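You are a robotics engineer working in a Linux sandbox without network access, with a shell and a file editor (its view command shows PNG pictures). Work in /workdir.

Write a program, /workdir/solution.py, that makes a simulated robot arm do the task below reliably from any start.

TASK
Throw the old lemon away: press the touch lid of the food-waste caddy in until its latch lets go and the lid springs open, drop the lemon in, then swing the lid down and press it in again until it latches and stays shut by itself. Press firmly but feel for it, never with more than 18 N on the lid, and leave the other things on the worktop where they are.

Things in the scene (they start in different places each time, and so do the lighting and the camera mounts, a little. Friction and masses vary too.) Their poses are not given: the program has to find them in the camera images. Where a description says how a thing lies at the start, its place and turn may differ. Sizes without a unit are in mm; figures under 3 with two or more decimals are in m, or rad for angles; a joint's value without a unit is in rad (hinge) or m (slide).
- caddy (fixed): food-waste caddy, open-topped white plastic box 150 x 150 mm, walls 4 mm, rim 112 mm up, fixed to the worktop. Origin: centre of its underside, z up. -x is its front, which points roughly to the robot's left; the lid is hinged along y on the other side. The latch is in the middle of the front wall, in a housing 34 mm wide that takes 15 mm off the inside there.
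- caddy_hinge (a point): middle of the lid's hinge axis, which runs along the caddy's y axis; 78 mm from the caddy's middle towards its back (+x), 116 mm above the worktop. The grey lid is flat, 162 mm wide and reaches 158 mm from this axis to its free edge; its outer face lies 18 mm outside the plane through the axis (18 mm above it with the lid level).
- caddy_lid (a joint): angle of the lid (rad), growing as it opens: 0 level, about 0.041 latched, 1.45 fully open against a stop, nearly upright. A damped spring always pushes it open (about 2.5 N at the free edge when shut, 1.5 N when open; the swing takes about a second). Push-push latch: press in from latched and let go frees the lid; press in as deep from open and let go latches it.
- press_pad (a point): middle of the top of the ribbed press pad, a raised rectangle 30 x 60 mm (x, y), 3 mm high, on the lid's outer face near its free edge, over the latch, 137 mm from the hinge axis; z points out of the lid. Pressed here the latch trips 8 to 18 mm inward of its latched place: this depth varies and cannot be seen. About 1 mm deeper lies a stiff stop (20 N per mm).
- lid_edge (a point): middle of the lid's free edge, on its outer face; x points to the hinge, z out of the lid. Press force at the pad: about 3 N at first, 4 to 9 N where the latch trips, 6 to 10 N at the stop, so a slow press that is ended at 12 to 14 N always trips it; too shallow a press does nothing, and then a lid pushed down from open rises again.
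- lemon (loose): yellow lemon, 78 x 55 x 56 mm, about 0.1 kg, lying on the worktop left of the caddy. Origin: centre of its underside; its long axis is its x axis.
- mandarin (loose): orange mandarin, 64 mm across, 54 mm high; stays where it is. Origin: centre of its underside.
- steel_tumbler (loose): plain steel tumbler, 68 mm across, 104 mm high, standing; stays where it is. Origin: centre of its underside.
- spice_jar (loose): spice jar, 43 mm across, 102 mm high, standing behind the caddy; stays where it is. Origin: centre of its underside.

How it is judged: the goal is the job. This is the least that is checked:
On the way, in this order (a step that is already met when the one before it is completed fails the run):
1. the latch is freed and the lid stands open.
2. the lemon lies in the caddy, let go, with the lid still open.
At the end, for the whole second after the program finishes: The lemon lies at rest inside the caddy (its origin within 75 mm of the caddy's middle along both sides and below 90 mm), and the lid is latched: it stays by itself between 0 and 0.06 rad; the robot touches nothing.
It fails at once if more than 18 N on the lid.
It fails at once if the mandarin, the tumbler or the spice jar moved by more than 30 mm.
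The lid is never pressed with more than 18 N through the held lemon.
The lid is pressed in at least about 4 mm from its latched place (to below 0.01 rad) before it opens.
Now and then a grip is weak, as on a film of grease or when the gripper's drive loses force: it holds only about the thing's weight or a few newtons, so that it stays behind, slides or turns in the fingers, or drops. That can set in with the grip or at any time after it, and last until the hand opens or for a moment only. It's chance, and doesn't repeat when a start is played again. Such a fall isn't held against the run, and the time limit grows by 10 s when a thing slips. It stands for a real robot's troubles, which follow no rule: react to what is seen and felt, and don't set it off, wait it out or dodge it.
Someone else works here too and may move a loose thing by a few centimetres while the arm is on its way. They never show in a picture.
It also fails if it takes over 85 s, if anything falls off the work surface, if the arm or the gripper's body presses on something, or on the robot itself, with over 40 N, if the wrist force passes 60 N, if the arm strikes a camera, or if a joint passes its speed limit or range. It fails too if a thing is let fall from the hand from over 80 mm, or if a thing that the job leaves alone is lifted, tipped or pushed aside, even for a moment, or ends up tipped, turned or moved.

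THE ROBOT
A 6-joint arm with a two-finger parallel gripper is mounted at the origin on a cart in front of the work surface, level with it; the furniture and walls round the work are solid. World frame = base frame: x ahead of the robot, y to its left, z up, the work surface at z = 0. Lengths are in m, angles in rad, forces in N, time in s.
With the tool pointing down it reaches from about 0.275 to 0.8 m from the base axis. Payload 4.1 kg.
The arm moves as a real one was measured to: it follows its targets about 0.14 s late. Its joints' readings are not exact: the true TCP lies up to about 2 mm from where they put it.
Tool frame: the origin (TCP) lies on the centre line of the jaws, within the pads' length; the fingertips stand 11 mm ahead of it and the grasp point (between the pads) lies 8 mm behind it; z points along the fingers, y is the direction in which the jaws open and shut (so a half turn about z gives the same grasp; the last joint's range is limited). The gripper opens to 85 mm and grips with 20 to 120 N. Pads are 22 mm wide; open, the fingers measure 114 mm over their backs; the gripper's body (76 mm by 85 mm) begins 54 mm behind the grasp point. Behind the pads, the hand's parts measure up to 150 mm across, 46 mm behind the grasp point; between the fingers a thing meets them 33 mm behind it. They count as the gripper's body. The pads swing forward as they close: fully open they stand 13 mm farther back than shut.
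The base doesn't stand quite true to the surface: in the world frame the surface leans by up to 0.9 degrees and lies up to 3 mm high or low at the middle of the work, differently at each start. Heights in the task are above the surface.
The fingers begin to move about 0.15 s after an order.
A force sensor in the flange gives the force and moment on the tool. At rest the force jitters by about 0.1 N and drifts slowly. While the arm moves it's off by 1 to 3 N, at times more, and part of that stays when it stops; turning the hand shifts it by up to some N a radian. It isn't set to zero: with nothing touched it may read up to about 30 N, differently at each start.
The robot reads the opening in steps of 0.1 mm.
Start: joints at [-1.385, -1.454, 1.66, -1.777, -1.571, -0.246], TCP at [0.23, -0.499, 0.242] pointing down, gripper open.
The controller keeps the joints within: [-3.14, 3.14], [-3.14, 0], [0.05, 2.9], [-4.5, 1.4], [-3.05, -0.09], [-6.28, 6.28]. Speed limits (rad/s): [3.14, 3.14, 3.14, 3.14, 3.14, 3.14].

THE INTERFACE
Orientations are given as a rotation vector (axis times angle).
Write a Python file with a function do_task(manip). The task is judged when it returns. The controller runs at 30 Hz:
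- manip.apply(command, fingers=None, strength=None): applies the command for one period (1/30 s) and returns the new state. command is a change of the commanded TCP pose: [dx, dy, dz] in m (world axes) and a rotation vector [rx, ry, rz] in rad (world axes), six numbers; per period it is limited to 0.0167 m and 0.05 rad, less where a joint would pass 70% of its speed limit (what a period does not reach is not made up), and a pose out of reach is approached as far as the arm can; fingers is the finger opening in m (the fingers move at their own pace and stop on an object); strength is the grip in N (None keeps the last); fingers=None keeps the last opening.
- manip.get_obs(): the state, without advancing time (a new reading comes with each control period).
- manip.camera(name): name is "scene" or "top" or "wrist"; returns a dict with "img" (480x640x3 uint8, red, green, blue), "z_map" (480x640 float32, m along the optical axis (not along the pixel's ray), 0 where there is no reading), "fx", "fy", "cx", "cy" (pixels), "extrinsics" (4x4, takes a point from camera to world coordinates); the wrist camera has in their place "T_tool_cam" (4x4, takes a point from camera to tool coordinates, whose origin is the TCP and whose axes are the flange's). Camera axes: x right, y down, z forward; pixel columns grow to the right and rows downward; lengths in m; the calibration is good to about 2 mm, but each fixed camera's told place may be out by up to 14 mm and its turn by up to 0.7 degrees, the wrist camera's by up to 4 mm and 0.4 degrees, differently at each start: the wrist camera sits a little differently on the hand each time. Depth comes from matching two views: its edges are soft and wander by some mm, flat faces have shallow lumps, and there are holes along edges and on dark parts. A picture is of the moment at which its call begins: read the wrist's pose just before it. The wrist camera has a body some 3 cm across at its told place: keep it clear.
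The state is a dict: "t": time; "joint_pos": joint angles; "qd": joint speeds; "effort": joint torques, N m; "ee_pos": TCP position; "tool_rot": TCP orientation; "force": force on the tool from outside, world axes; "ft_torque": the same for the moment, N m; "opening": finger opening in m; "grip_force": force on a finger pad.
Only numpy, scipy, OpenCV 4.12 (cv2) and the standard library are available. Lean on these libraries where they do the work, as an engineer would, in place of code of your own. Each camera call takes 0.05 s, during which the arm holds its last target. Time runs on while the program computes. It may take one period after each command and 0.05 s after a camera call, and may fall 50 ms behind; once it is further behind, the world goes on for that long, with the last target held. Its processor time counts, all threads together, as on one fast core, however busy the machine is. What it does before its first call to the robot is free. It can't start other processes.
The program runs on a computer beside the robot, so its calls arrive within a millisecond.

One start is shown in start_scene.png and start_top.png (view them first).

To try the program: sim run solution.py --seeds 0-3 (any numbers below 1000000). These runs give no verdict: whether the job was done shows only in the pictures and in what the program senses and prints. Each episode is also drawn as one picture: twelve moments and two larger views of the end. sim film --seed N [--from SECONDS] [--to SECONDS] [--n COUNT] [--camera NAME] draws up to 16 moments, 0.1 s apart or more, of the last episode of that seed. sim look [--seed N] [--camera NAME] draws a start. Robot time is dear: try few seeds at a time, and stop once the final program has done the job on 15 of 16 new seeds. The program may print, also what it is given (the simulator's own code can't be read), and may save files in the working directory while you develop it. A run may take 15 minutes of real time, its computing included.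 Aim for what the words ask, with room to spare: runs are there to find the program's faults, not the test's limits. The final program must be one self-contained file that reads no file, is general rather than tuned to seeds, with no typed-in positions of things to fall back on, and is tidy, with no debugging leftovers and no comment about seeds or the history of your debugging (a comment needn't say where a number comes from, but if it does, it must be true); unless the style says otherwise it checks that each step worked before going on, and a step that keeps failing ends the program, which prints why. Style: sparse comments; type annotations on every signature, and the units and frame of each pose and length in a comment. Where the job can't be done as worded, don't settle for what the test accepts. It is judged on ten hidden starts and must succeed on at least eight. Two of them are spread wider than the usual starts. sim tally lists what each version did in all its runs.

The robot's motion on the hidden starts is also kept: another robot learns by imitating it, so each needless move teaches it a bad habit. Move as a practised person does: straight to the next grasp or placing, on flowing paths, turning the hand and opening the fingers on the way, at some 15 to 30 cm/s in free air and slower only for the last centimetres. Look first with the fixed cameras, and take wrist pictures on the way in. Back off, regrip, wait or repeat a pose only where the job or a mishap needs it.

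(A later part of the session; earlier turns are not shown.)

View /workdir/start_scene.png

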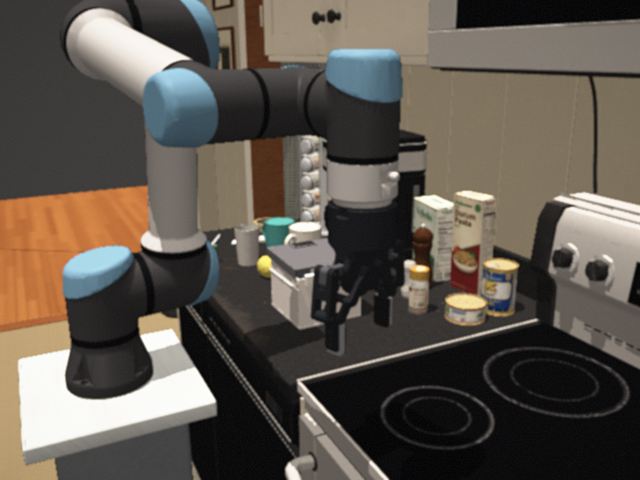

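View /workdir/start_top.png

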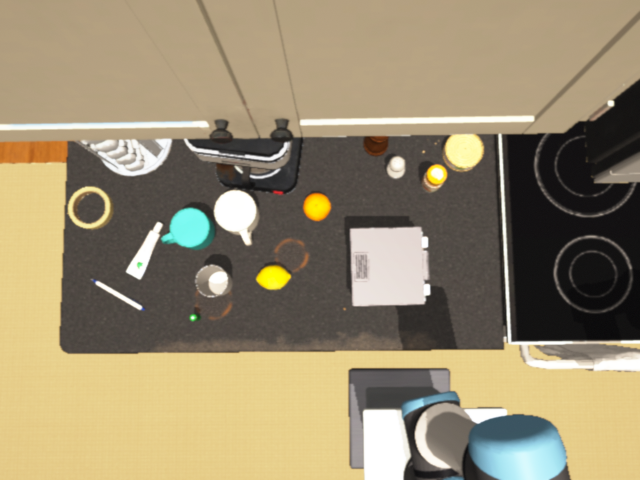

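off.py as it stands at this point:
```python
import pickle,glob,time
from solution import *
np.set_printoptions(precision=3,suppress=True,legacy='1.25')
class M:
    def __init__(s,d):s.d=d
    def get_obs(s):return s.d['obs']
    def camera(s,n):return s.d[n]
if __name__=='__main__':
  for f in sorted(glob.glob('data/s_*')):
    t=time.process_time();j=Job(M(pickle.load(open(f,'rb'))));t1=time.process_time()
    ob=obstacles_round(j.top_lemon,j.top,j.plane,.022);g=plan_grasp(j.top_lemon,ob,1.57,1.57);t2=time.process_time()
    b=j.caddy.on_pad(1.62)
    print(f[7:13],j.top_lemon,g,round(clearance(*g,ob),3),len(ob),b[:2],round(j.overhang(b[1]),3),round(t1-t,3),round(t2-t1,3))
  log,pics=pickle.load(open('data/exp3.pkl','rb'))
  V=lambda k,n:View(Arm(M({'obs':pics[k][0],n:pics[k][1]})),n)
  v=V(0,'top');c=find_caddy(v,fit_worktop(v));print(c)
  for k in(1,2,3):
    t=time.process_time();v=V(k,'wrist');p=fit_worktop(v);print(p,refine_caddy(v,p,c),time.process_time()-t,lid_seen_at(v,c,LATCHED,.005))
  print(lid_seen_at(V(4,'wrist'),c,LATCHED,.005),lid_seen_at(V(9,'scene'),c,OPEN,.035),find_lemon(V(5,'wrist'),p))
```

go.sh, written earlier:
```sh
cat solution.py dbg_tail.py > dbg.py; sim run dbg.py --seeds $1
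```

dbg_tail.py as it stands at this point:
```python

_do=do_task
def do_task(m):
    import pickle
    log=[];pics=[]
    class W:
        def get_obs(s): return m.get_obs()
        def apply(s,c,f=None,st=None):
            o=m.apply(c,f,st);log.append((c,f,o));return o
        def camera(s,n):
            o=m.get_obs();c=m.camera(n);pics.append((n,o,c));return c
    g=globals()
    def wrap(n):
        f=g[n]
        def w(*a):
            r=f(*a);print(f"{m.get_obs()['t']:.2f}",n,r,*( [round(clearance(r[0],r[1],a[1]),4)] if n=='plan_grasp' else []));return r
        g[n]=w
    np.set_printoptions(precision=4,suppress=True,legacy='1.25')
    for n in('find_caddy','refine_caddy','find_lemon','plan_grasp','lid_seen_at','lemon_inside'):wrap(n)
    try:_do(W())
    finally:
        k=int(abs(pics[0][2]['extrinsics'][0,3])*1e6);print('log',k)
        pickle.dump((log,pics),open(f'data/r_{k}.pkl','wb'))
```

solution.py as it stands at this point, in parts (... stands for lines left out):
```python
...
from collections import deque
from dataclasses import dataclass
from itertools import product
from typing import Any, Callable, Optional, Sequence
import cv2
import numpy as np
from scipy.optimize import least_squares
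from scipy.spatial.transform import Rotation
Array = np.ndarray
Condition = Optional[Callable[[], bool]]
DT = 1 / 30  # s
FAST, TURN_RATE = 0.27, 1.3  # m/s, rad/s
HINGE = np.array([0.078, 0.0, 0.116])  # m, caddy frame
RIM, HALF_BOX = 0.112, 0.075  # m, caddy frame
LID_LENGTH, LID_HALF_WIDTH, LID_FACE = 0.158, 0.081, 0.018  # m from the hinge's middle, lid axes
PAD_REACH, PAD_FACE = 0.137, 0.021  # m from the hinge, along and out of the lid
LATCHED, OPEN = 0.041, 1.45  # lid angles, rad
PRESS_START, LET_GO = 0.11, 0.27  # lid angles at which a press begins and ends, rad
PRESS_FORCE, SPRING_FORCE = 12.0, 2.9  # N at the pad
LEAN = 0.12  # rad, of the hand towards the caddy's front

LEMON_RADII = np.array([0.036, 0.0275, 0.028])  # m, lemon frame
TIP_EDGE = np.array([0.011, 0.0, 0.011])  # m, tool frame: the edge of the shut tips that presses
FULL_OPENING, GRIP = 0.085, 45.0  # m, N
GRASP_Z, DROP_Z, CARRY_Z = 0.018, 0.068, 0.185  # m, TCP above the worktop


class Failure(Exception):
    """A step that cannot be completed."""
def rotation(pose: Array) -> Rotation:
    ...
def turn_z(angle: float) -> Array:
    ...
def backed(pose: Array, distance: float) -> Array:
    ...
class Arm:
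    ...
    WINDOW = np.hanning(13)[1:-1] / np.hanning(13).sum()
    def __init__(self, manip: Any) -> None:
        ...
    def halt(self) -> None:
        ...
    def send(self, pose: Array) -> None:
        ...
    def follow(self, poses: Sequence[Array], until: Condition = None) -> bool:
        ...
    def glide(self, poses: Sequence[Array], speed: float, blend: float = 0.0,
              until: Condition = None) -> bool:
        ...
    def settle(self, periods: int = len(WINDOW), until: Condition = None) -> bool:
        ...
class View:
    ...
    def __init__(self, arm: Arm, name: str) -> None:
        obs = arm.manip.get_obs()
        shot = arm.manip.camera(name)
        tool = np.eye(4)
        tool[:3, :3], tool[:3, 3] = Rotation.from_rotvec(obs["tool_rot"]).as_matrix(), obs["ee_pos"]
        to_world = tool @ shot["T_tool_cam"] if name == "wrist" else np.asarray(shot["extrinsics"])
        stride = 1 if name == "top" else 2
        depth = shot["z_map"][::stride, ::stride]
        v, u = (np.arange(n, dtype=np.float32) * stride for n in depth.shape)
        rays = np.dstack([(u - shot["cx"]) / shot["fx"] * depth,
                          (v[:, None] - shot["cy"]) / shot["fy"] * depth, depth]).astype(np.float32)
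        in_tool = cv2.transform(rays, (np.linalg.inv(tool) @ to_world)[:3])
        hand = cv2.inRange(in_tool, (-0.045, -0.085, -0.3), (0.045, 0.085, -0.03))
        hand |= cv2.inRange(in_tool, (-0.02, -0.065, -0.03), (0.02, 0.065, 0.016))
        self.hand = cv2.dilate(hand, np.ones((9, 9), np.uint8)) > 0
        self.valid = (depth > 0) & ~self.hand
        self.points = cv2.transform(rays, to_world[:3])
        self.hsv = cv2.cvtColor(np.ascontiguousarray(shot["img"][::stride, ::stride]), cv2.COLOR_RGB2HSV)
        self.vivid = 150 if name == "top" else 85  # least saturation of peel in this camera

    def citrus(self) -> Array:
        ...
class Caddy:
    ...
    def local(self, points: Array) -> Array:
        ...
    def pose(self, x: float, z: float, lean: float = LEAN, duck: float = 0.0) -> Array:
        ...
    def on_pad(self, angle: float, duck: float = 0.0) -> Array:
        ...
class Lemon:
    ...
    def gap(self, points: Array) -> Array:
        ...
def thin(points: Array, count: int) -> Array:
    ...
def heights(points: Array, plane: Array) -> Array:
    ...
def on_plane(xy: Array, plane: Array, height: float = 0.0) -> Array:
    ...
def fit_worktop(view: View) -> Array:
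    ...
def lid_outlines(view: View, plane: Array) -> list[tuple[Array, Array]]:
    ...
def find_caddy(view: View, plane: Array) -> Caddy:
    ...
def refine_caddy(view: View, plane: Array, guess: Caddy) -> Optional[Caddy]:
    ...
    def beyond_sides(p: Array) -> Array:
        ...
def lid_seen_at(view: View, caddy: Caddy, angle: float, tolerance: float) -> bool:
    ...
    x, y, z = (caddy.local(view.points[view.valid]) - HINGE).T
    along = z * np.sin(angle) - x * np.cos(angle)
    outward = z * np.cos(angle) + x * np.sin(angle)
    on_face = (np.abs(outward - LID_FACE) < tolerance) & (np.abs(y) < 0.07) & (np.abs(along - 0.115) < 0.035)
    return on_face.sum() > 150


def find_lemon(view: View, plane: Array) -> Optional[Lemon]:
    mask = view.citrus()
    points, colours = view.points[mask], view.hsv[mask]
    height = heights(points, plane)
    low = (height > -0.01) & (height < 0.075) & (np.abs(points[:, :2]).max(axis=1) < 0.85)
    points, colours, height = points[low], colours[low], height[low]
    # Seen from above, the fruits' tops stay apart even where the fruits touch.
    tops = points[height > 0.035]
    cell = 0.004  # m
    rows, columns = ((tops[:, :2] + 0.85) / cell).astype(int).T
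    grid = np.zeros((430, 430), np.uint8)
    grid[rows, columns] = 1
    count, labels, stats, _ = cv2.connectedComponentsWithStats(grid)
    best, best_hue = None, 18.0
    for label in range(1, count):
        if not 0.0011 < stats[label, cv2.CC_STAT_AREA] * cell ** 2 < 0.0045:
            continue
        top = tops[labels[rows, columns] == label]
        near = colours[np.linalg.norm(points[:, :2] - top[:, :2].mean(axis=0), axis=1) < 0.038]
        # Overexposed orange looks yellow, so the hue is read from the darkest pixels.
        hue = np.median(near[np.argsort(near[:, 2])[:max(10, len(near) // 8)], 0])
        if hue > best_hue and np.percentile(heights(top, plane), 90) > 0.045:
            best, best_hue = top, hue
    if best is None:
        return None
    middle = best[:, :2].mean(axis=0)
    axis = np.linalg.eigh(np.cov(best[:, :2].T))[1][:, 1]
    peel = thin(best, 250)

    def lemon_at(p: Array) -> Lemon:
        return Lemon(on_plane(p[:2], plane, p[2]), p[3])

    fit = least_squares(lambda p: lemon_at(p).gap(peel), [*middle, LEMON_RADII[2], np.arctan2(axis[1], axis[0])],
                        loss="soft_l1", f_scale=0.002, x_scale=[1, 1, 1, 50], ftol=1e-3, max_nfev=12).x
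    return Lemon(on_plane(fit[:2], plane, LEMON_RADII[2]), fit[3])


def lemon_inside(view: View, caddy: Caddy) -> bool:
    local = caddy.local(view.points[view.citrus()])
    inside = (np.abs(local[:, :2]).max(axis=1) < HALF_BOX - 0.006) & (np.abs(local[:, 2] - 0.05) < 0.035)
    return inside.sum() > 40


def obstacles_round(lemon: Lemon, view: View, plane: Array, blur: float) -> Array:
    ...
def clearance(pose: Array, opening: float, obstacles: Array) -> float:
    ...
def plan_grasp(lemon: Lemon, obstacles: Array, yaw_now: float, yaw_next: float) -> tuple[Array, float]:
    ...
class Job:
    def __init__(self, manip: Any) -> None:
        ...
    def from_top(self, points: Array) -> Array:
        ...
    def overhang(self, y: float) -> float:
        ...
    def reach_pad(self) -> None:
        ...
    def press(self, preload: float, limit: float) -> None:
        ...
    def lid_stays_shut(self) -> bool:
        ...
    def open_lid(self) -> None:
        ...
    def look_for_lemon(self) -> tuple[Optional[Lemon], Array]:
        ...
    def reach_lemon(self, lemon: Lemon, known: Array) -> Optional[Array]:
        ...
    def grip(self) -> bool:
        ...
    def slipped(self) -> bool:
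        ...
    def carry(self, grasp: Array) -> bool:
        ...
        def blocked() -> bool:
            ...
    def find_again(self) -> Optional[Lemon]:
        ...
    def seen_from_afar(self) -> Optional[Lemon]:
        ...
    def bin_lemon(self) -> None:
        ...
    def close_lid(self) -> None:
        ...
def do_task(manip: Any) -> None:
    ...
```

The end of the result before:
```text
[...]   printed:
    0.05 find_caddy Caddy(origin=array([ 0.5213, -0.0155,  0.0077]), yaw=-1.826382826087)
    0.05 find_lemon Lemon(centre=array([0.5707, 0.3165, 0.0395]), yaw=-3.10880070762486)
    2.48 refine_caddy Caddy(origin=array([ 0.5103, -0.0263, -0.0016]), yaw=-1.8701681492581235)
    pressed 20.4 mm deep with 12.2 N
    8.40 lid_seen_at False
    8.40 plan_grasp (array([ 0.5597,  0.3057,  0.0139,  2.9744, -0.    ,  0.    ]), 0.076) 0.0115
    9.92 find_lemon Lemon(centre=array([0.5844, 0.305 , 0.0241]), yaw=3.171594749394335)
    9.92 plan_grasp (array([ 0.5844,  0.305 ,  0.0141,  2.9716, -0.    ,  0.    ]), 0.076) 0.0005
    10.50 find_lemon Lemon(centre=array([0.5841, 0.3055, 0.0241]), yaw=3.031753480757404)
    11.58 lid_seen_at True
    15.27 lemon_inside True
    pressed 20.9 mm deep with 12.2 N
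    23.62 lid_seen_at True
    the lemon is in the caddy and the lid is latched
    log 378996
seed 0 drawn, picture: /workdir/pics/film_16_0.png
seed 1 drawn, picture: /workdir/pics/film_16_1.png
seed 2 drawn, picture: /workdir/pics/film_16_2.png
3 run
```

```bash
cd /workdir; rm data/r_407016.pkl; sed -i "s#pickle.dump((log,pics),open(f'data/r_{k}.pkl','wb'))#pickle.dump(log,open(f'data/l_{k}.pkl','wb'));[pickle.dump(p,open(f'data/p_{k}_{i:02d}.pkl','wb')) for i,p in enumerate(pics[:30])]#" dbg_tail.py
python3 - <<'E'
import pickle,glob,os
for f in glob.glob('data/r_*'):
    k=f[7:13];log,pics=pickle.load(open(f,'rb'));pickle.dump(log,open(f'data/l_{k}.pkl','wb'));[pickle.dump(p,open(f'data/p_{k}_{i:02d}.pkl','wb')) for i,p in enumerate(pics[:30])];os.remove(f)
E
cat > v6.py <<'E'
from off import *
import sys
def load(f):
    n,o,c=pickle.load(open(f,'rb'));return View(Arm(M({'obs':o,n:c})),n),n,o,c
if __name__=='__main__':
  ims=[]
  for f in sys.argv[1:]:
    view,nm,o,cam=load(f);plane=fit_worktop(view)
    mask=view.citrus();p,c=view.points[mask],view.hsv[mask];h=heights(p,plane)
    low=(h>-.01)&(h<.075)&(abs(p[:,:2]).max(1)<.85);p,c,h=p[low],c[low],h[low]
    tops=p[h>.035];r,k=((tops[:,:2]+.85)/.004).astype(int).T;g=np.zeros((430,430),'u1');g[r,k]=1
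    n,l,s,_=cv2.connectedComponentsWithStats(g);out=[]
    for i in range(1,n):
        if s[i,4]<20:continue
        top=tops[l[r,k]==i];near=c[np.linalg.norm(p[:,:2]-top[:,:2].mean(0),axis=1)<.038]
        out.append((top.mean(0)[:2],round(s[i,4]*16e-6,4),np.median(near[np.argsort(near[:,2])[:len(near)//8],0]),np.percentile(near[:,1],[5,50,95]),round(np.percentile(heights(top,plane),90),3)))
    print(f,str(out).replace('array','').replace(', dtype=float32',''))
    ims.append(cv2.resize(cam['img'][...,::-1],(480,360)))
  while len(ims)%3:ims.append(ims[0]*0)
  cv2.imwrite('a.png',np.vstack([np.hstack(ims[i:i+3]) for i in range(0,len(ims),3)]))
E
python3 v6.py data/p_*_0[457].pkl
```

View /workdir/a.png

View /workdir/pics/film_16_2.png

```text
data/p_378996_04.pkl [(([0.579, 0.306]), 0.0029, 23.0, ([136., 157., 168.]), 0.054), (([0.601, 0.23 ]), 0.003, 14.0, ([165., 179., 187.]), 0.053), (([0.707, 0.464]), 0.0016, 11.0, ([ 88.5 , 123.  , 147.75]), 0.042)]
data/p_378996_05.pkl [(([0.578, 0.307]), 0.003, 23.0, ([139., 159., 169.]), 0.054), (([0.594, 0.238]), 0.0014, 14.0, ([170., 182., 188.]), 0.048), (([0.707, 0.468]), 0.0011, 12.0, ([ 92.5, 125. , 147.5]), 0.042)]
data/p_378996_07.pkl [(([ 0.545, -0.047]), 0.0029, 23.0, ([139., 156., 166.]), 0.057), (([ 0.65 , -0.008]), 0.0004, 10.0, ([ 89., 103., 135.]), 0.074), (([ 0.717, -0.091]), 0.003, 19.0, ([101., 105., 114.]), 0.038)]
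data/p_400012_04.pkl [(([0.465, 0.17 ]), 0.0028, 24.0, ([116., 138., 160.]), 0.054), (([0.599, 0.213]), 0.0019, 15.0, ([142., 163., 174.]), 0.053)]
data/p_400012_05.pkl [(([0.466, 0.172]), 0.0029, 25.0, ([107.95, 136.  , 158.  ]), 0.054), (([0.585, 0.209]), 0.0004, 15.0, ([153., 169., 174.]), 0.044)]
data/p_400012_07.pkl [(([ 0.528, -0.043]), 0.0032, 24.0, ([141.75, 158.  , 166.  ]), 0.06), (([ 0.722, -0.084]), 0.0033, 20.0, ([ 96.,  99., 106.]), 0.037)]
```

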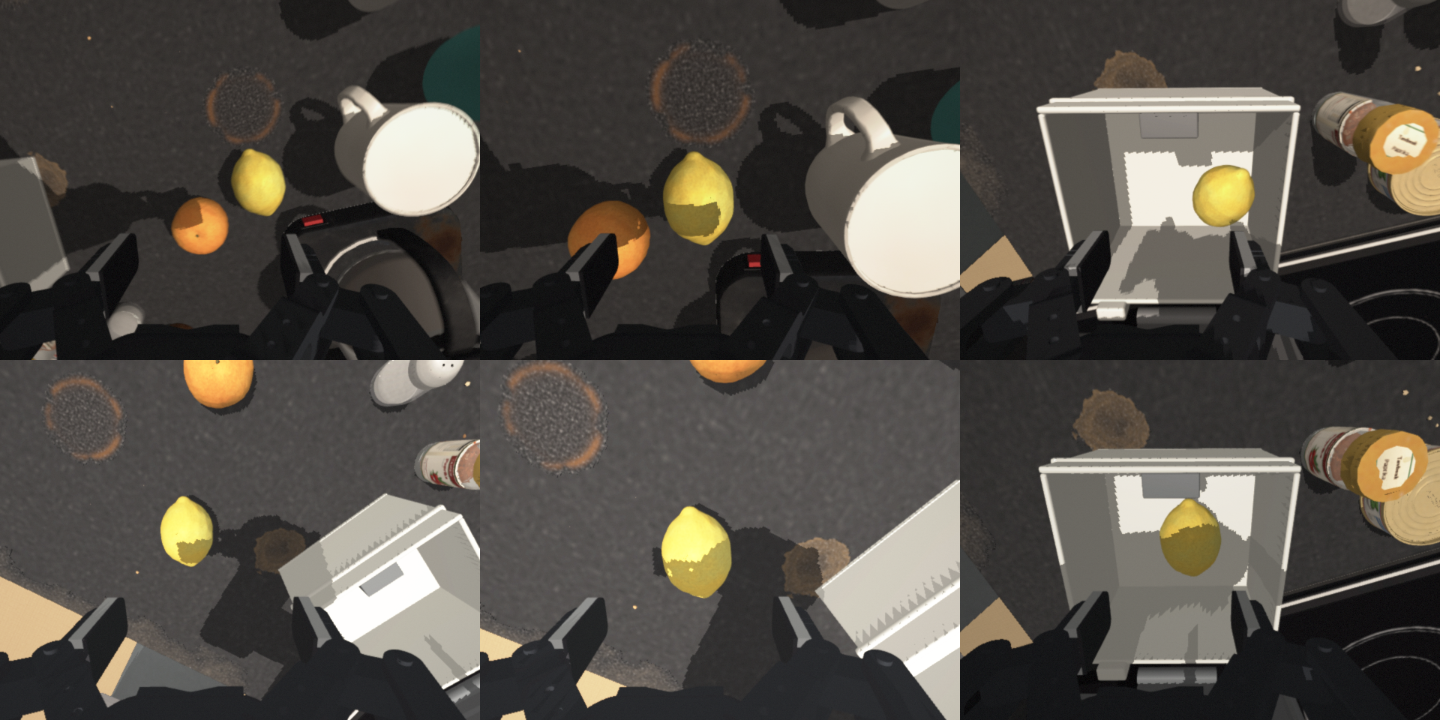

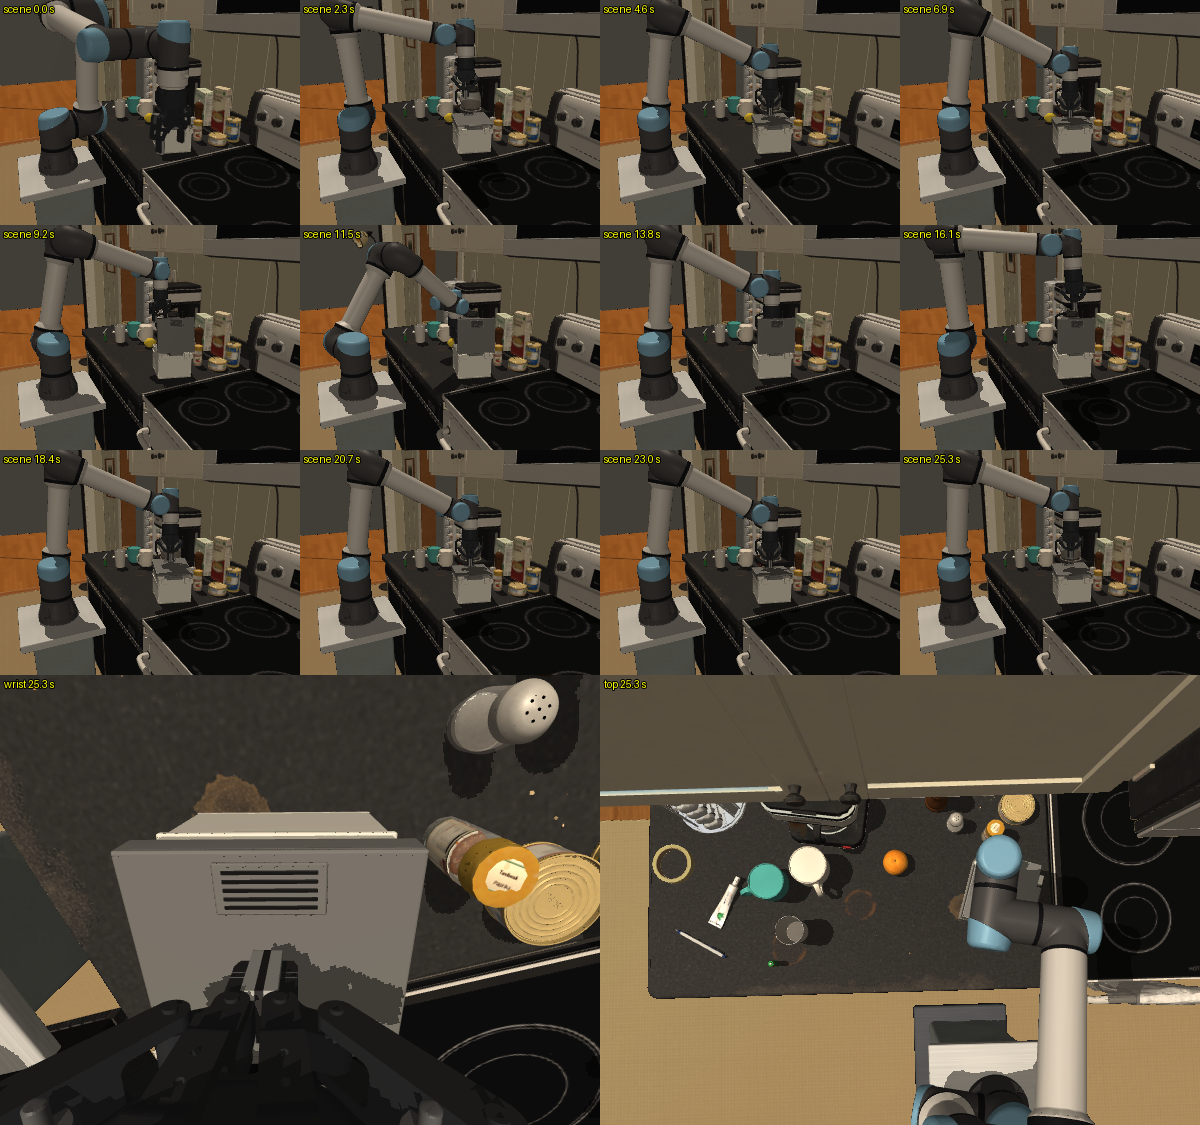

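```bash
cd /workdir; python3 - <<'E'
s=open('solution.py').read()
s=s.replace('else 85  #','else 55  #')
s=s.replace('''        self.vivid =''','''        self.eye = to_world[:3, 3]  # m, world frame
        lens = np.array([[shot["fx"], 0, shot["cx"]], [0, shot["fy"], shot["cy"]], [0, 0, stride]])
        self.pixel_to_ray = to_world[:3, :3] @ np.linalg.inv(lens)
        self.vivid =''')
a=s.index("    middle = best[:, :2].mean");b=s.index("def lemon_inside")
s=s[:a]+'''    middle = best[:, :2].mean(axis=0)
    yaw = long_axis(view, on_plane(middle, plane, LEMON_RADII[2]))
    peel = thin(best, 250)
    fit = least_squares(lambda p: Lemon(p, yaw).gap(peel), on_plane(middle, plane, LEMON_RADII[2]),
                        loss="soft_l1", f_scale=0.002, ftol=1e-3, max_nfev=12).x
    return Lemon(on_plane(fit[:2], plane, LEMON_RADII[2]), yaw)


'''+s[b:]
s=s.replace('''def find_lemon(''','''def long_axis(view: View, centre: Array) -> float:
    """World yaw (rad) of the yellow silhouette round the world point centre (m)."""
    yellow = cv2.inRange(view.hsv, (YELLOW_HUE, view.vivid, 50), (38, 255, 255))
    rows, columns = np.nonzero(yellow)
    rays = np.c_[columns, rows, np.ones(len(rows))] @ view.pixel_to_ray.T
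    sight = centre - view.eye
    offsets = rays * (sight @ sight / (rays @ sight))[:, None] - sight
    near = np.linalg.norm(offsets, axis=1) < 0.048
    patches = cv2.connectedComponents(yellow)[1][rows[near], columns[near]]
    axis = np.linalg.eigh(np.cov(offsets[near][patches == np.bincount(patches).argmax()].T))[1][:, 2]
    axis -= sight * axis[2] / sight[2]
    return float(np.arctan2(axis[1], axis[0]))


def find_lemon(''')
s=s.replace("None, 18.0","None, YELLOW_HUE").replace("TIP_EDGE = ","YELLOW_HUE = 18  # OpenCV hue that parts lemon from mandarin\nTIP_EDGE = ",1)
open('solution.py','w').write(s)
E
python3 off.py | cut -c1-75
cat > tr.py <<'E'
import pickle,sys,numpy as np
np.set_printoptions(precision=3,suppress=True,linewidth=200,legacy='1.25')
log=pickle.load(open(f'data/l_{sys.argv[1]}.pkl','rb'));t0,t1,st=float(sys.argv[2]),float(sys.argv[3]),int(sys.argv[4])
f0=log[0][2]['force'];p=log[0][2]
for i,(c,f,o) in enumerate(log):
    if t0<o['t']<t1 and i%st==0 and i: print(f"{o['t']:.2f}",o['ee_pos'],f"v{np.linalg.norm(o['ee_pos']-p['ee_pos'])/(o['t']-p['t']):.3f}",(o['force']-f0).round(1),round(o['opening'],4),round(o['grip_force'],1))
    p=o
E
sh go.sh 1; python3 tr.py 407016 0 40 4
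```

```text
358629 Lemon(centre=array([0.429, 0.248, 0.022]), yaw=-2.714019668012674) (
370687 Lemon(centre=array([0.526, 0.156, 0.021]), yaw=-1.725985122136317) (
375735 Lemon(centre=array([0.364, 0.329, 0.027]), yaw=-2.687379924881435) (
376465 Lemon(centre=array([0.36 , 0.233, 0.035]), yaw=-2.7568339072318118) 
378943 Lemon(centre=array([0.452, 0.222, 0.033]), yaw=-2.8230332189219633) 
378996 Lemon(centre=array([0.571, 0.316, 0.039]), yaw=3.096546956119921) (a
387434 Lemon(centre=array([0.447, 0.296, 0.028]), yaw=-1.9488668498213397) 
389946 Lemon(centre=array([0.392, 0.307, 0.029]), yaw=-2.202270873219733) (
398202 Lemon(centre=array([0.427, 0.384, 0.029]), yaw=1.9011608731443097) (
400012 Lemon(centre=array([0.465, 0.174, 0.034]), yaw=-2.4843407639255206) 
405710 Lemon(centre=array([0.427, 0.405, 0.022]), yaw=-1.8224823847455314) 
407016 Lemon(centre=array([0.477, 0.227, 0.02 ]), yaw=1.8074522344757158) (
Caddy(origin=array([0.522, 0.043, 0.004]), yaw=-1.510907068655032)
[ 0.012 -0.014 -0.007] None 0.006231045000000046 True
[ 0.015 -0.008 -0.008] Caddy(origin=array([ 0.522,  0.048, -0.001]), yaw=-1
[ 0.015 -0.003 -0.009] Caddy(origin=array([ 0.521,  0.05 , -0.001]), yaw=-1
False True None
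seed 1: ran (27.72 s)
  peaks (forces smoothed over 0.04 s; joint_speed as a share of its limit): {'wrist_N': 14.29, 'joint_speed': 0.29}
  printed:
    0.05 find_caddy Caddy(origin=array([ 0.5037,  0.0157, -0.0091]), yaw=-1.2744338684469672)
    0.05 find_lemon Lemon(centre=array([0.4772, 0.2277, 0.0199]), yaw=1.8074514209885464)
    2.72 refine_caddy Caddy(origin=array([ 0.5132, -0.0062,  0.0036]), yaw=-1.256750799589033)
    pressed 17.1 mm deep with 12.4 N
    7.73 lid_seen_at False
    7.73 plan_grasp (array([ 0.4867,  0.2058,  0.0189,  1.8075, -0.    ,  0.    ]), 0.085) 0.0134
    8.32 find_lemon None
    the lemon is not where it should be at 8.3 s; looking for it
    8.80 lemon_inside False
    8.80 find_lemon None
    8.85 find_lemon None
    9.10 lemon_inside False
    9.10 find_lemon None
    9.15 find_lemon None
    9.40 lemon_inside False
    9.40 find_lemon None
    9.45 find_lemon None
    9.70 lemon_inside False
    9.70 find_lemon None
    9.75 find_lemon None
    10.77 lemon_inside False
    10.77 find_lemon None
    10.82 find_lemon Lemon(centre=array([0.4802, 0.2277, 0.0199]), yaw=1.8111135534388283)
    11.07 lemon_inside False
    11.07 find_lemon None
    11.12 find_lemon Lemon(centre=array([0.4772, 0.2273, 0.0199]), yaw=1.8150787123931402)
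    11.12 plan_grasp (array([ 0.4867,  0.2054,  0.0189,  1.8151, -0.    ,  0.    ]), 0.085) 0.0136
    12.07 find_lemon None
    the lemon is not where it should be at 12.0 s; looking for it
    12.55 lemon_inside False
    12.55 find_lemon None
    12.60 find_lemon None
    12.85 lemon_inside False
    12.85 find_lemon None
    12.90 find_lemon None
    13.15 lemon_inside False
    13.15 find_lemon None
    13.20 find_lemon None
    13.45 lemon_inside False
    13.45 find_lemon None
    13.50 find_lemon None
    14.52 lemon_inside False
    14.52 find_lemon None
    14.57 find_lemon Lemon(centre=array([0.4781, 0.2253, 0.0199]), yaw=1.8079107499621898)
    14.82 lemon_inside False
    14.82 find_lemon None
    14.87 find_lemon Lemon(centre=array([0.4759, 0.2268, 0.0199]), yaw=1.8110915835833152)
    14.87 plan_grasp (array([ 0.4854,  0.2049,  0.0189,  1.8111, -0.    ,  0.    ]), 0.085) 0.0136
    15.82 find_lemon None
    the lemon is not where it should be at 15.8 s; looking for it
    16.30 lemon_inside False
    16.30 find_lemon None
    16.35 find_lemon None
    16.60 lemon_inside False
    16.60 find_lemon None
    16.65 find_lemon None
    16.90 lemon_inside False
    16.90 find_lemon None
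    16.95 find_lemon None
    17.20 lemon_inside False
    17.20 find_lemon None
    17.25 find_lemon None
    18.27 lemon_inside False
    18.27 find_lemon None
    18.32 find_lemon Lemon(centre=array([0.4792, 0.2282, 0.0199]), yaw=1.8110946124550762)
    18.57 lemon_inside False
    18.57 find_lemon None
    18.62 find_lemon Lemon(centre=array([0.4772, 0.2258, 0.0199]), yaw=1.8110902413566858)
    18.62 plan_grasp (array([ 0.4866,  0.2039,  0.0189,  1.8111, -0.    ,  0.    ]), 0.085) 0.0136
    19.57 find_lemon None
    the lemon is not where it should be at 19.5 s; looking for it
    20.05 lemon_inside False
    20.05 find_lemon None
    20.10 find_lemon None
    20.35 lemon_inside False
    20.35 find_lemon None
    20.40 find_lemon None
    20.65 lemon_inside False
    20.65 find_lemon None
    20.70 find_lemon None
    20.95 lemon_inside False
    20.95 find_lemon None
    21.00 find_lemon None
    21.98 lemon_inside False
    21.98 find_lemon None
    22.03 find_lemon Lemon(centre=array([0.4779, 0.2272, 0.0199]), yaw=1.811925252123345)
    22.28 lemon_inside False
    22.28 find_lemon None
    22.33 find_lemon Lemon(centre=array([0.4785, 0.2253, 0.0199]), yaw=1.811101285922355)
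    22.33 plan_grasp (array([ 0.488 ,  0.2034,  0.0189,  1.8111, -0.    ,  0.    ]), 0.085) 0.0128
    23.28 find_lemon None
    the lemon is not where it should be at 23.2 s; looking for it
    23.77 lemon_inside False
    23.77 find_lemon None
    23.82 find_lemon None
    24.07 lemon_inside False
    24.07 find_lemon None
    24.12 find_lemon None
    24.37 lemon_inside False
    24.37 find_lemon None
    24.42 find_lemon None
    24.67 lemon_inside False
    24.67 find_lemon None
    24.72 find_lemon None
    25.70 lemon_inside False
    25.70 find_lemon None
    25.75 find_lemon Lemon(centre=array([0.4782, 0.2229, 0.0199]), yaw=1.8110940433746376)
    26.00 lemon_inside False
    26.00 find_lemon None
    26.05 find_lemon Lemon(centre=array([0.4815, 0.2245, 0.0198]), yaw=1.8079516501435893)
    stopped: the lemon keeps getting away
    log 407016
seed 1 drawn, picture: /workdir/pics/film_17_1.png
1 run
0.27 [ 0.231 -0.499  0.242] v0.016 [-0.1  0.2 -0.3] 0.084 0.0
0.40 [ 0.235 -0.49   0.242] v0.119 [ 0.  -1.   1.7] 0.0663 0.0
0.53 [ 0.247 -0.468  0.242] v0.223 [-1.7  2.2  1.5] 0.0466 0.0
0.67 [ 0.262 -0.439  0.242] v0.249 [ 0.2  1.5 -1.8] 0.0255 0.0
0.80 [ 0.277 -0.409  0.241] v0.253 [1.  0.8 0.2] 0.0046 0.0
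0.93 [ 0.293 -0.379  0.241] v0.254 [ 0.1  2.9 -0.8] 0.0 0.0
1.07 [ 0.308 -0.349  0.241] v0.253 [0.2 3.2 0.2] 0.0 0.0
1.20 [ 0.324 -0.319  0.24 ] v0.253 [ 1.8  4.4 -0.5] 0.0 0.0
1.33 [ 0.339 -0.289  0.24 ] v0.254 [3.1 4.8 1.5] 0.0 0.0
1.47 [ 0.355 -0.259  0.239] v0.253 [ 2.4  7.2 -1.5] 0.0 0.0
1.60 [ 0.37  -0.229  0.239] v0.253 [-0.2  8.9 -1.8] 0.0 0.0
1.73 [ 0.386 -0.199  0.239] v0.254 [-0.1  8.3 -0.7] 0.0 0.0
1.87 [ 0.401 -0.169  0.238] v0.253 [-0.4  8.2  4.1] 0.0 0.0
2.00 [ 0.416 -0.139  0.238] v0.253 [-0.7  8.5 -0.8] 0.0 0.0
2.13 [ 0.432 -0.109  0.238] v0.253 [-3.9 11.  -0.9] 0.0 0.0
2.27 [ 0.447 -0.079  0.237] v0.253 [-0.9  8.3  0.9] 0.0 0.0
2.40 [ 0.463 -0.049  0.237] v0.254 [-2.6  7.4  1.5] 0.0 0.0
2.53 [ 0.478 -0.019  0.236] v0.253 [-4.6 10.1  0.2] 0.0 0.0
2.67 [0.491 0.01  0.229] v0.236 [-3.9  9.1  2.7] 0.0 0.0
2.85 [0.496 0.034 0.21 ] v0.137 [-3.9  8.2  0.3] 0.0 0.0
2.98 [0.496 0.04  0.196] v0.094 [-5.8  8.7 -0.7] 0.0 0.0
3.12 [0.497 0.04  0.184] v0.092 [-3.8  8.1 -0. ] 0.0 0.0
3.25 [0.498 0.039 0.174] v0.069 [-3.8  9.  -1.9] 0.0 0.0
3.38 [0.499 0.038 0.169] v0.025 [-5.4  7.9 -0.4] 0.0 0.0
3.52 [0.499 0.038 0.166] v0.018 [-5.2  8.9 -0.4] 0.0 0.0
3.65 [0.499 0.039 0.164] v0.018 [-4.8  8.4 -1.1] 0.0 0.0
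3.78 [0.498 0.039 0.161] v0.018 [-4.9  9.2 -1. ] 0.0 0.0
3.92 [0.498 0.04  0.159] v0.018 [-5.5  8.9 -0.4] 0.0 0.0
4.05 [0.498 0.04  0.157] v0.014 [-5.4  8.9 -0.4] 0.0 0.0
4.18 [0.498 0.04  0.155] v0.010 [-4.9  8.3 -0.4] 0.0 0.0
4.32 [0.498 0.041 0.154] v0.006 [-5.6  8.3  1.4] 0.0 0.9
4.45 [0.498 0.041 0.153] v0.005 [-6.7  8.1  1.5] 0.0 1.1
4.58 [0.498 0.041 0.153] v0.005 [-6.3  8.3  1.9] 0.0 1.1
4.72 [0.498 0.041 0.152] v0.005 [-6.6  8.6  1.9] 0.0 1.2
4.85 [0.498 0.041 0.151] v0.005 [-6.1  8.8  2.8] 0.0 1.3
4.98 [0.498 0.041 0.151] v0.005 [-7.1  7.8  3.2] 0.0 1.5
5.12 [0.498 0.041 0.15 ] v0.005 [-6.6  8.9  3.6] -0.0 1.6
5.25 [0.498 0.041 0.149] v0.005 [-7.1  9.6  3.4] -0.0 1.7
5.38 [0.498 0.041 0.149] v0.005 [-7.3  9.4  4.2] -0.0 1.8
5.52 [0.498 0.042 0.148] v0.005 [-7.3  9.2  4.6] -0.0 1.9
5.65 [0.498 0.042 0.147] v0.005 [-8.   9.5  3.9] -0.0 2.0
5.78 [0.498 0.042 0.147] v0.005 [-7.9  9.3  4.5] -0.0 2.1
5.92 [0.498 0.042 0.146] v0.005 [-8.7  9.5  4.7] -0.0 2.3
6.05 [0.498 0.042 0.145] v0.005 [-8.5  9.8  5.2] -0.0 2.4
6.18 [0.498 0.042 0.145] v0.005 [-9.1  9.9  5.1] -0.0 2.6
6.32 [0.498 0.042 0.144] v0.005 [-9.8 10.3  4.7] -0.0 2.7
6.45 [0.497 0.042 0.143] v0.005 [-9.5 10.5  5.2] -0.0 2.8
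6.58 [0.497 0.042 0.143] v0.004 [-10.1  10.7   7.6] -0.0 3.9
6.72 [0.498 0.042 0.142] v0.003 [-11.8  10.8  11. ] -0.0 5.6
6.85 [0.497 0.042 0.142] v0.002 [-11.4  11.2  10.5] -0.0 5.4
6.98 [0.497 0.042 0.143] v0.006 [-8.6 10.2  5.2] -0.0 2.8
7.12 [0.498 0.042 0.146] v0.040 [-8.1 11.1  3.2] 0.0 1.8
7.25 [0.498 0.04  0.156] v0.096 [-5.7  8.1 -1.5] 0.0 0.0
7.38 [0.499 0.037 0.17 ] v0.112 [-5.7  7.3 -0.4] 0.0 0.0
7.52 [0.499 0.038 0.183] v0.090 [-5.2  7.   0.8] 0.0 0.0
7.65 [0.495 0.051 0.19 ] v0.149 [-4.7  4.9  0.6] 0.0 0.0
7.83 [0.486 0.077 0.195] v0.128 [-6.1  8.3  0.4] 0.0 0.0
7.97 [0.481 0.098 0.197] v0.187 [-3.9  8.   0.1] 0.0108 0.0
8.10 [0.48  0.127 0.197] v0.232 [-6.4  7.9  0.8] 0.0308 0.0
8.23 [0.482 0.159 0.195] v0.247 [-5.7  9.3 -0.4] 0.0507 0.0
8.42 [0.486 0.192 0.181] v0.148 [-4.2  8.4  2.5] 0.0768 0.0
8.55 [0.486 0.202 0.164] v0.129 [-4.9  9.1 -0.5] 0.085 0.0
8.68 [0.486 0.205 0.163] v0.058 [-4.4  8.1 -1.9] 0.085 0.0
8.92 [0.487 0.206 0.182] v0.034 [-5.8  8.2 -0.3] 0.085 0.0
9.05 [0.487 0.206 0.185] v0.017 [-3.8  8.  -0.3] 0.085 0.0
9.28 [0.487 0.206 0.186] v0.001 [-4.2  8.   0. ] 0.085 0.0
9.52 [0.487 0.206 0.186] v0.000 [-4.3  7.8  0.2] 0.085 0.0
9.65 [0.487 0.206 0.186] v0.000 [-4.2  7.7  0. ] 0.085 0.0
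9.88 [0.487 0.206 0.186] v0.006 [-4.5  8.1 -0. ] 0.085 0.0
10.02 [0.487 0.199 0.187] v0.089 [-4.6 10.2 -0.6] 0.085 0.0
10.15 [0.49  0.177 0.193] v0.210 [-4.1  8.6  1.8] 0.085 0.0
10.28 [0.493 0.146 0.201] v0.253 [-2.9  7.2  0.7] 0.085 0.0
10.42 [0.497 0.113 0.209] v0.259 [-5.2  8.6 -0.8] 0.085 0.0
10.55 [0.5   0.08  0.217] v0.261 [-4.8  6.7 -1.3] 0.085 0.0
10.68 [0.504 0.047 0.225] v0.244 [-5.7  6.3  0.4] 0.085 0.0
10.92 [0.507 0.018 0.232] v0.050 [-4.6  8.8 -0.6] 0.085 0.0
11.15 [0.507 0.013 0.234] v0.010 [-4.6  8.6 -1.3] 0.085 0.0
11.28 [0.507 0.014 0.233] v0.015 [-4.5  7.6 -0.4] 0.085 0.0
11.42 [0.506 0.024 0.231] v0.124 [-3.8  7.  -1.5] 0.085 0.0
11.55 [0.503 0.049 0.226] v0.232 [-5.   6.8  1.4] 0.085 0.0
11.68 [0.5   0.082 0.219] v0.260 [-6.3  6.2 -0.6] 0.085 0.0
11.82 [0.496 0.117 0.212] v0.264 [-4.   8.7  0.5] 0.085 0.0
11.95 [0.493 0.151 0.205] v0.263 [-3.5  7.5  1.4] 0.085 0.0
12.13 [0.489 0.188 0.187] v0.163 [-4.4  8.6  0. ] 0.085 0.0
12.27 [0.487 0.2   0.17 ] v0.163 [-4.3  9.6 -0.9] 0.085 0.0
12.40 [0.486 0.205 0.161] v0.018 [-4.5  7.5 -1.1] 0.085 0.0
12.63 [0.487 0.205 0.181] v0.083 [-4.8  8.5  1.7] 0.085 0.0
12.77 [0.487 0.205 0.184] v0.023 [-5.6  7.7  0.8] 0.085 0.0
13.00 [0.487 0.205 0.186] v0.001 [-4.3  7.7 -0.1] 0.085 0.0
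13.23 [0.487 0.205 0.186] v0.000 [-4.5  7.9 -0. ] 0.085 0.0
13.37 [0.487 0.205 0.186] v0.000 [-4.1  8.   0.1] 0.085 0.0
13.60 [0.487 0.205 0.186] v0.003 [-4.4  8.  -0. ] 0.085 0.0
13.73 [0.487 0.202 0.187] v0.058 [-4.6  9.7 -0.5] 0.085 0.0
13.87 [0.489 0.184 0.191] v0.185 [-3.6  9.1 -1. ] 0.085 0.0
14.00 [0.492 0.154 0.199] v0.248 [-4.7  7.9 -0.1] 0.085 0.0
14.13 [0.496 0.121 0.207] v0.259 [-4.2  8.1 -0.2] 0.085 0.0
14.27 [0.5   0.088 0.215] v0.259 [-5.2  7.6  0.4] 0.085 0.0
14.40 [0.503 0.055 0.223] v0.253 [-4.8  9.   1.1] 0.085 0.0
14.63 [0.506 0.019 0.232] v0.058 [-4.7  8.8 -0.4] 0.085 0.0
14.77 [0.507 0.014 0.233] v0.025 [-4.8  8.2 -0.7] 0.085 0.0
15.00 [0.507 0.013 0.234] v0.007 [-4.9  8.  -0.2] 0.085 0.0
15.13 [0.506 0.02  0.232] v0.090 [-4.9  6.3  0.2] 0.085 0.0
15.27 [0.504 0.042 0.228] v0.213 [-5.8  9.2 -0. ] 0.085 0.0
15.40 [0.501 0.074 0.221] v0.256 [-3.9  7.8  0.7] 0.085 0.0
15.53 [0.497 0.108 0.214] v0.263 [-5.2  8.9 -0.1] 0.085 0.0
15.67 [0.493 0.142 0.207] v0.263 [-5.6  8.7 -0.5] 0.085 0.0
15.85 [0.488 0.183 0.19 ] v0.227 [-5.4  9.5 -0.1] 0.085 0.0
15.98 [0.487 0.198 0.174] v0.173 [-4.6  7.9  0.5] 0.085 0.0
16.12 [0.485 0.204 0.161] v0.045 [-4.5  7.5 -2.1] 0.085 0.0
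16.25 [0.485 0.205 0.17 ] v0.107 [-5.1  8.8 -1.1] 0.085 0.0
16.48 [0.485 0.205 0.184] v0.028 [-5.1  7.5 -0.3] 0.085 0.0
16.72 [0.485 0.205 0.186] v0.002 [-4.9  8.5  0.5] 0.085 0.0
16.85 [0.485 0.205 0.186] v0.001 [-5.1  8.3  0.4] 0.085 0.0
17.08 [0.485 0.205 0.186] v0.000 [-5.1  8.   0.5] 0.085 0.0
17.32 [0.485 0.205 0.186] v0.001 [-4.9  8.3  0.4] 0.085 0.0
17.45 [0.486 0.203 0.186] v0.034 [-4.8  9.5  0.6] 0.085 0.0
17.58 [0.487 0.189 0.19 ] v0.155 [-4.2  9.7 -0.4] 0.085 0.0
17.72 [0.49  0.162 0.197] v0.238 [-3.2 10.6 -0.3] 0.085 0.0
17.85 [0.494 0.129 0.205] v0.257 [-3.3  8.6 -0.1] 0.085 0.0
17.98 [0.498 0.096 0.213] v0.259 [-5.5  8.4 -0.7] 0.085 0.0
18.12 [0.502 0.063 0.221] v0.257 [-3.3  7.7  0.5] 0.085 0.0
18.35 [0.506 0.021 0.232] v0.142 [-4.5  8.2  0.5] 0.085 0.0
18.48 [0.507 0.015 0.233] v0.035 [-5.4  8.1 -0.1] 0.085 0.0
18.72 [0.507 0.013 0.234] v0.001 [-4.5  8.2 -0.6] 0.085 0.0
18.85 [0.507 0.017 0.233] v0.058 [-3.9  7.6  0.5] 0.085 0.0
18.98 [0.505 0.035 0.229] v0.187 [-5.7  8.1  0.2] 0.085 0.0
19.12 [0.502 0.065 0.223] v0.250 [-5.8  6.9 -1.1] 0.085 0.0
19.25 [0.498 0.099 0.216] v0.262 [-2.8  7.7  0.5] 0.085 0.0
19.38 [0.495 0.133 0.209] v0.263 [-3.6  7.2 -0. ] 0.085 0.0
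19.52 [0.491 0.166 0.199] v0.253 [-4.8  9.   0.7] 0.085 0.0
19.70 [0.488 0.194 0.179] v0.167 [-5.9  6.8  1.9] 0.085 0.0
19.83 [0.487 0.202 0.162] v0.096 [-3.7  7.9 -1.5] 0.085 0.0
19.97 [0.486 0.204 0.166] v0.089 [-4.3  8.5 -0.6] 0.085 0.0
20.20 [0.487 0.204 0.183] v0.030 [-4.7  8.8  0.9] 0.085 0.0
20.43 [0.487 0.204 0.186] v0.006 [-4.3  8.4 -1.1] 0.085 0.0
20.57 [0.487 0.204 0.186] v0.000 [-4.2  7.9 -0.7] 0.085 0.0
20.80 [0.487 0.204 0.186] v0.000 [-4.1  7.8 -0.7] 0.085 0.0
21.03 [0.487 0.204 0.186] v0.000 [-4.4  7.9 -0.6] 0.085 0.0
21.17 [0.487 0.203 0.186] v0.016 [-3.9  8.4 -1.1] 0.085 0.0
21.30 [0.488 0.193 0.189] v0.127 [-3.9  9.7  0.2] 0.085 0.0
21.43 [0.491 0.167 0.195] v0.236 [-3.8  8.3  0.2] 0.085 0.0
21.57 [0.494 0.134 0.203] v0.264 [-5.6  6.7 -0. ] 0.085 0.0
21.70 [0.498 0.099 0.212] v0.269 [-4.8  8.2  1. ] 0.085 0.0
21.83 [0.502 0.065 0.221] v0.268 [-4.2  8.4  1.2] 0.085 0.0
22.07 [0.506 0.021 0.231] v0.148 [-2.9  7.5  0.1] 0.085 0.0
22.20 [0.507 0.015 0.233] v0.036 [-4.9  7.6 -0.2] 0.085 0.0
22.43 [0.507 0.013 0.234] v0.000 [-4.8  8.1 -0. ] 0.085 0.0
22.57 [0.507 0.017 0.233] v0.058 [-4.3  7.9  0.1] 0.085 0.0
22.70 [0.505 0.035 0.229] v0.187 [-5.   5.2  0.2] 0.085 0.0
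22.83 [0.502 0.065 0.223] v0.250 [-4.3  8.6  0.5] 0.085 0.0
22.97 [0.499 0.099 0.216] v0.260 [-4.   8.5  0.7] 0.085 0.0
23.10 [0.495 0.133 0.209] v0.262 [-5.9  8.4 -2.4] 0.085 0.0
23.23 [0.492 0.166 0.199] v0.253 [-4.5  8.1  1.2] 0.085 0.0
23.42 [0.489 0.193 0.179] v0.165 [-4.5  9.3  1.4] 0.085 0.0
23.55 [0.488 0.201 0.162] v0.096 [-4.7  8.5 -1.3] 0.085 0.0
23.68 [0.488 0.203 0.166] v0.089 [-4.   8.6 -1.3] 0.085 0.0
23.92 [0.488 0.203 0.183] v0.030 [-4.7  7.6 -0.4] 0.085 0.0
24.15 [0.488 0.203 0.186] v0.006 [-4.8  7.9 -0.4] 0.085 0.0
24.28 [0.488 0.203 0.186] v0.001 [-5.  8. -0.] 0.085 0.0
24.52 [0.488 0.203 0.186] v0.000 [-5.   8.4 -0.3] 0.085 0.0
24.75 [0.488 0.203 0.186] v0.000 [-4.8  8.2 -0.3] 0.085 0.0
24.88 [0.488 0.203 0.186] v0.016 [-4.4  8.2 -0. ] 0.085 0.0
25.02 [0.489 0.192 0.189] v0.126 [-4.1  8.4 -0.1] 0.085 0.0
25.15 [0.492 0.167 0.195] v0.236 [-3.3  9.4  0.2] 0.085 0.0
25.28 [0.495 0.133 0.203] v0.265 [-4.   8.4  0.5] 0.085 0.0
25.42 [0.499 0.099 0.212] v0.268 [-5.2  9.4  1.2] 0.085 0.0
25.55 [0.502 0.065 0.221] v0.267 [-4.   6.8 -2.3] 0.085 0.0
25.78 [0.506 0.021 0.231] v0.148 [-5.2  7.8 -0.5] 0.085 0.0
25.92 [0.507 0.015 0.233] v0.036 [-4.6  8.4 -0.5] 0.085 0.0
26.15 [0.507 0.013 0.234] v0.002 [-4.7  7.8 -1. ] 0.085 0.0
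26.28 [0.507 0.013 0.234] v0.000 [-4.7  8.  -0.8] 0.085 0.0
26.42 [0.507 0.013 0.234] v0.000 [-4.9  7.8 -0.9] 0.085 0.0
```

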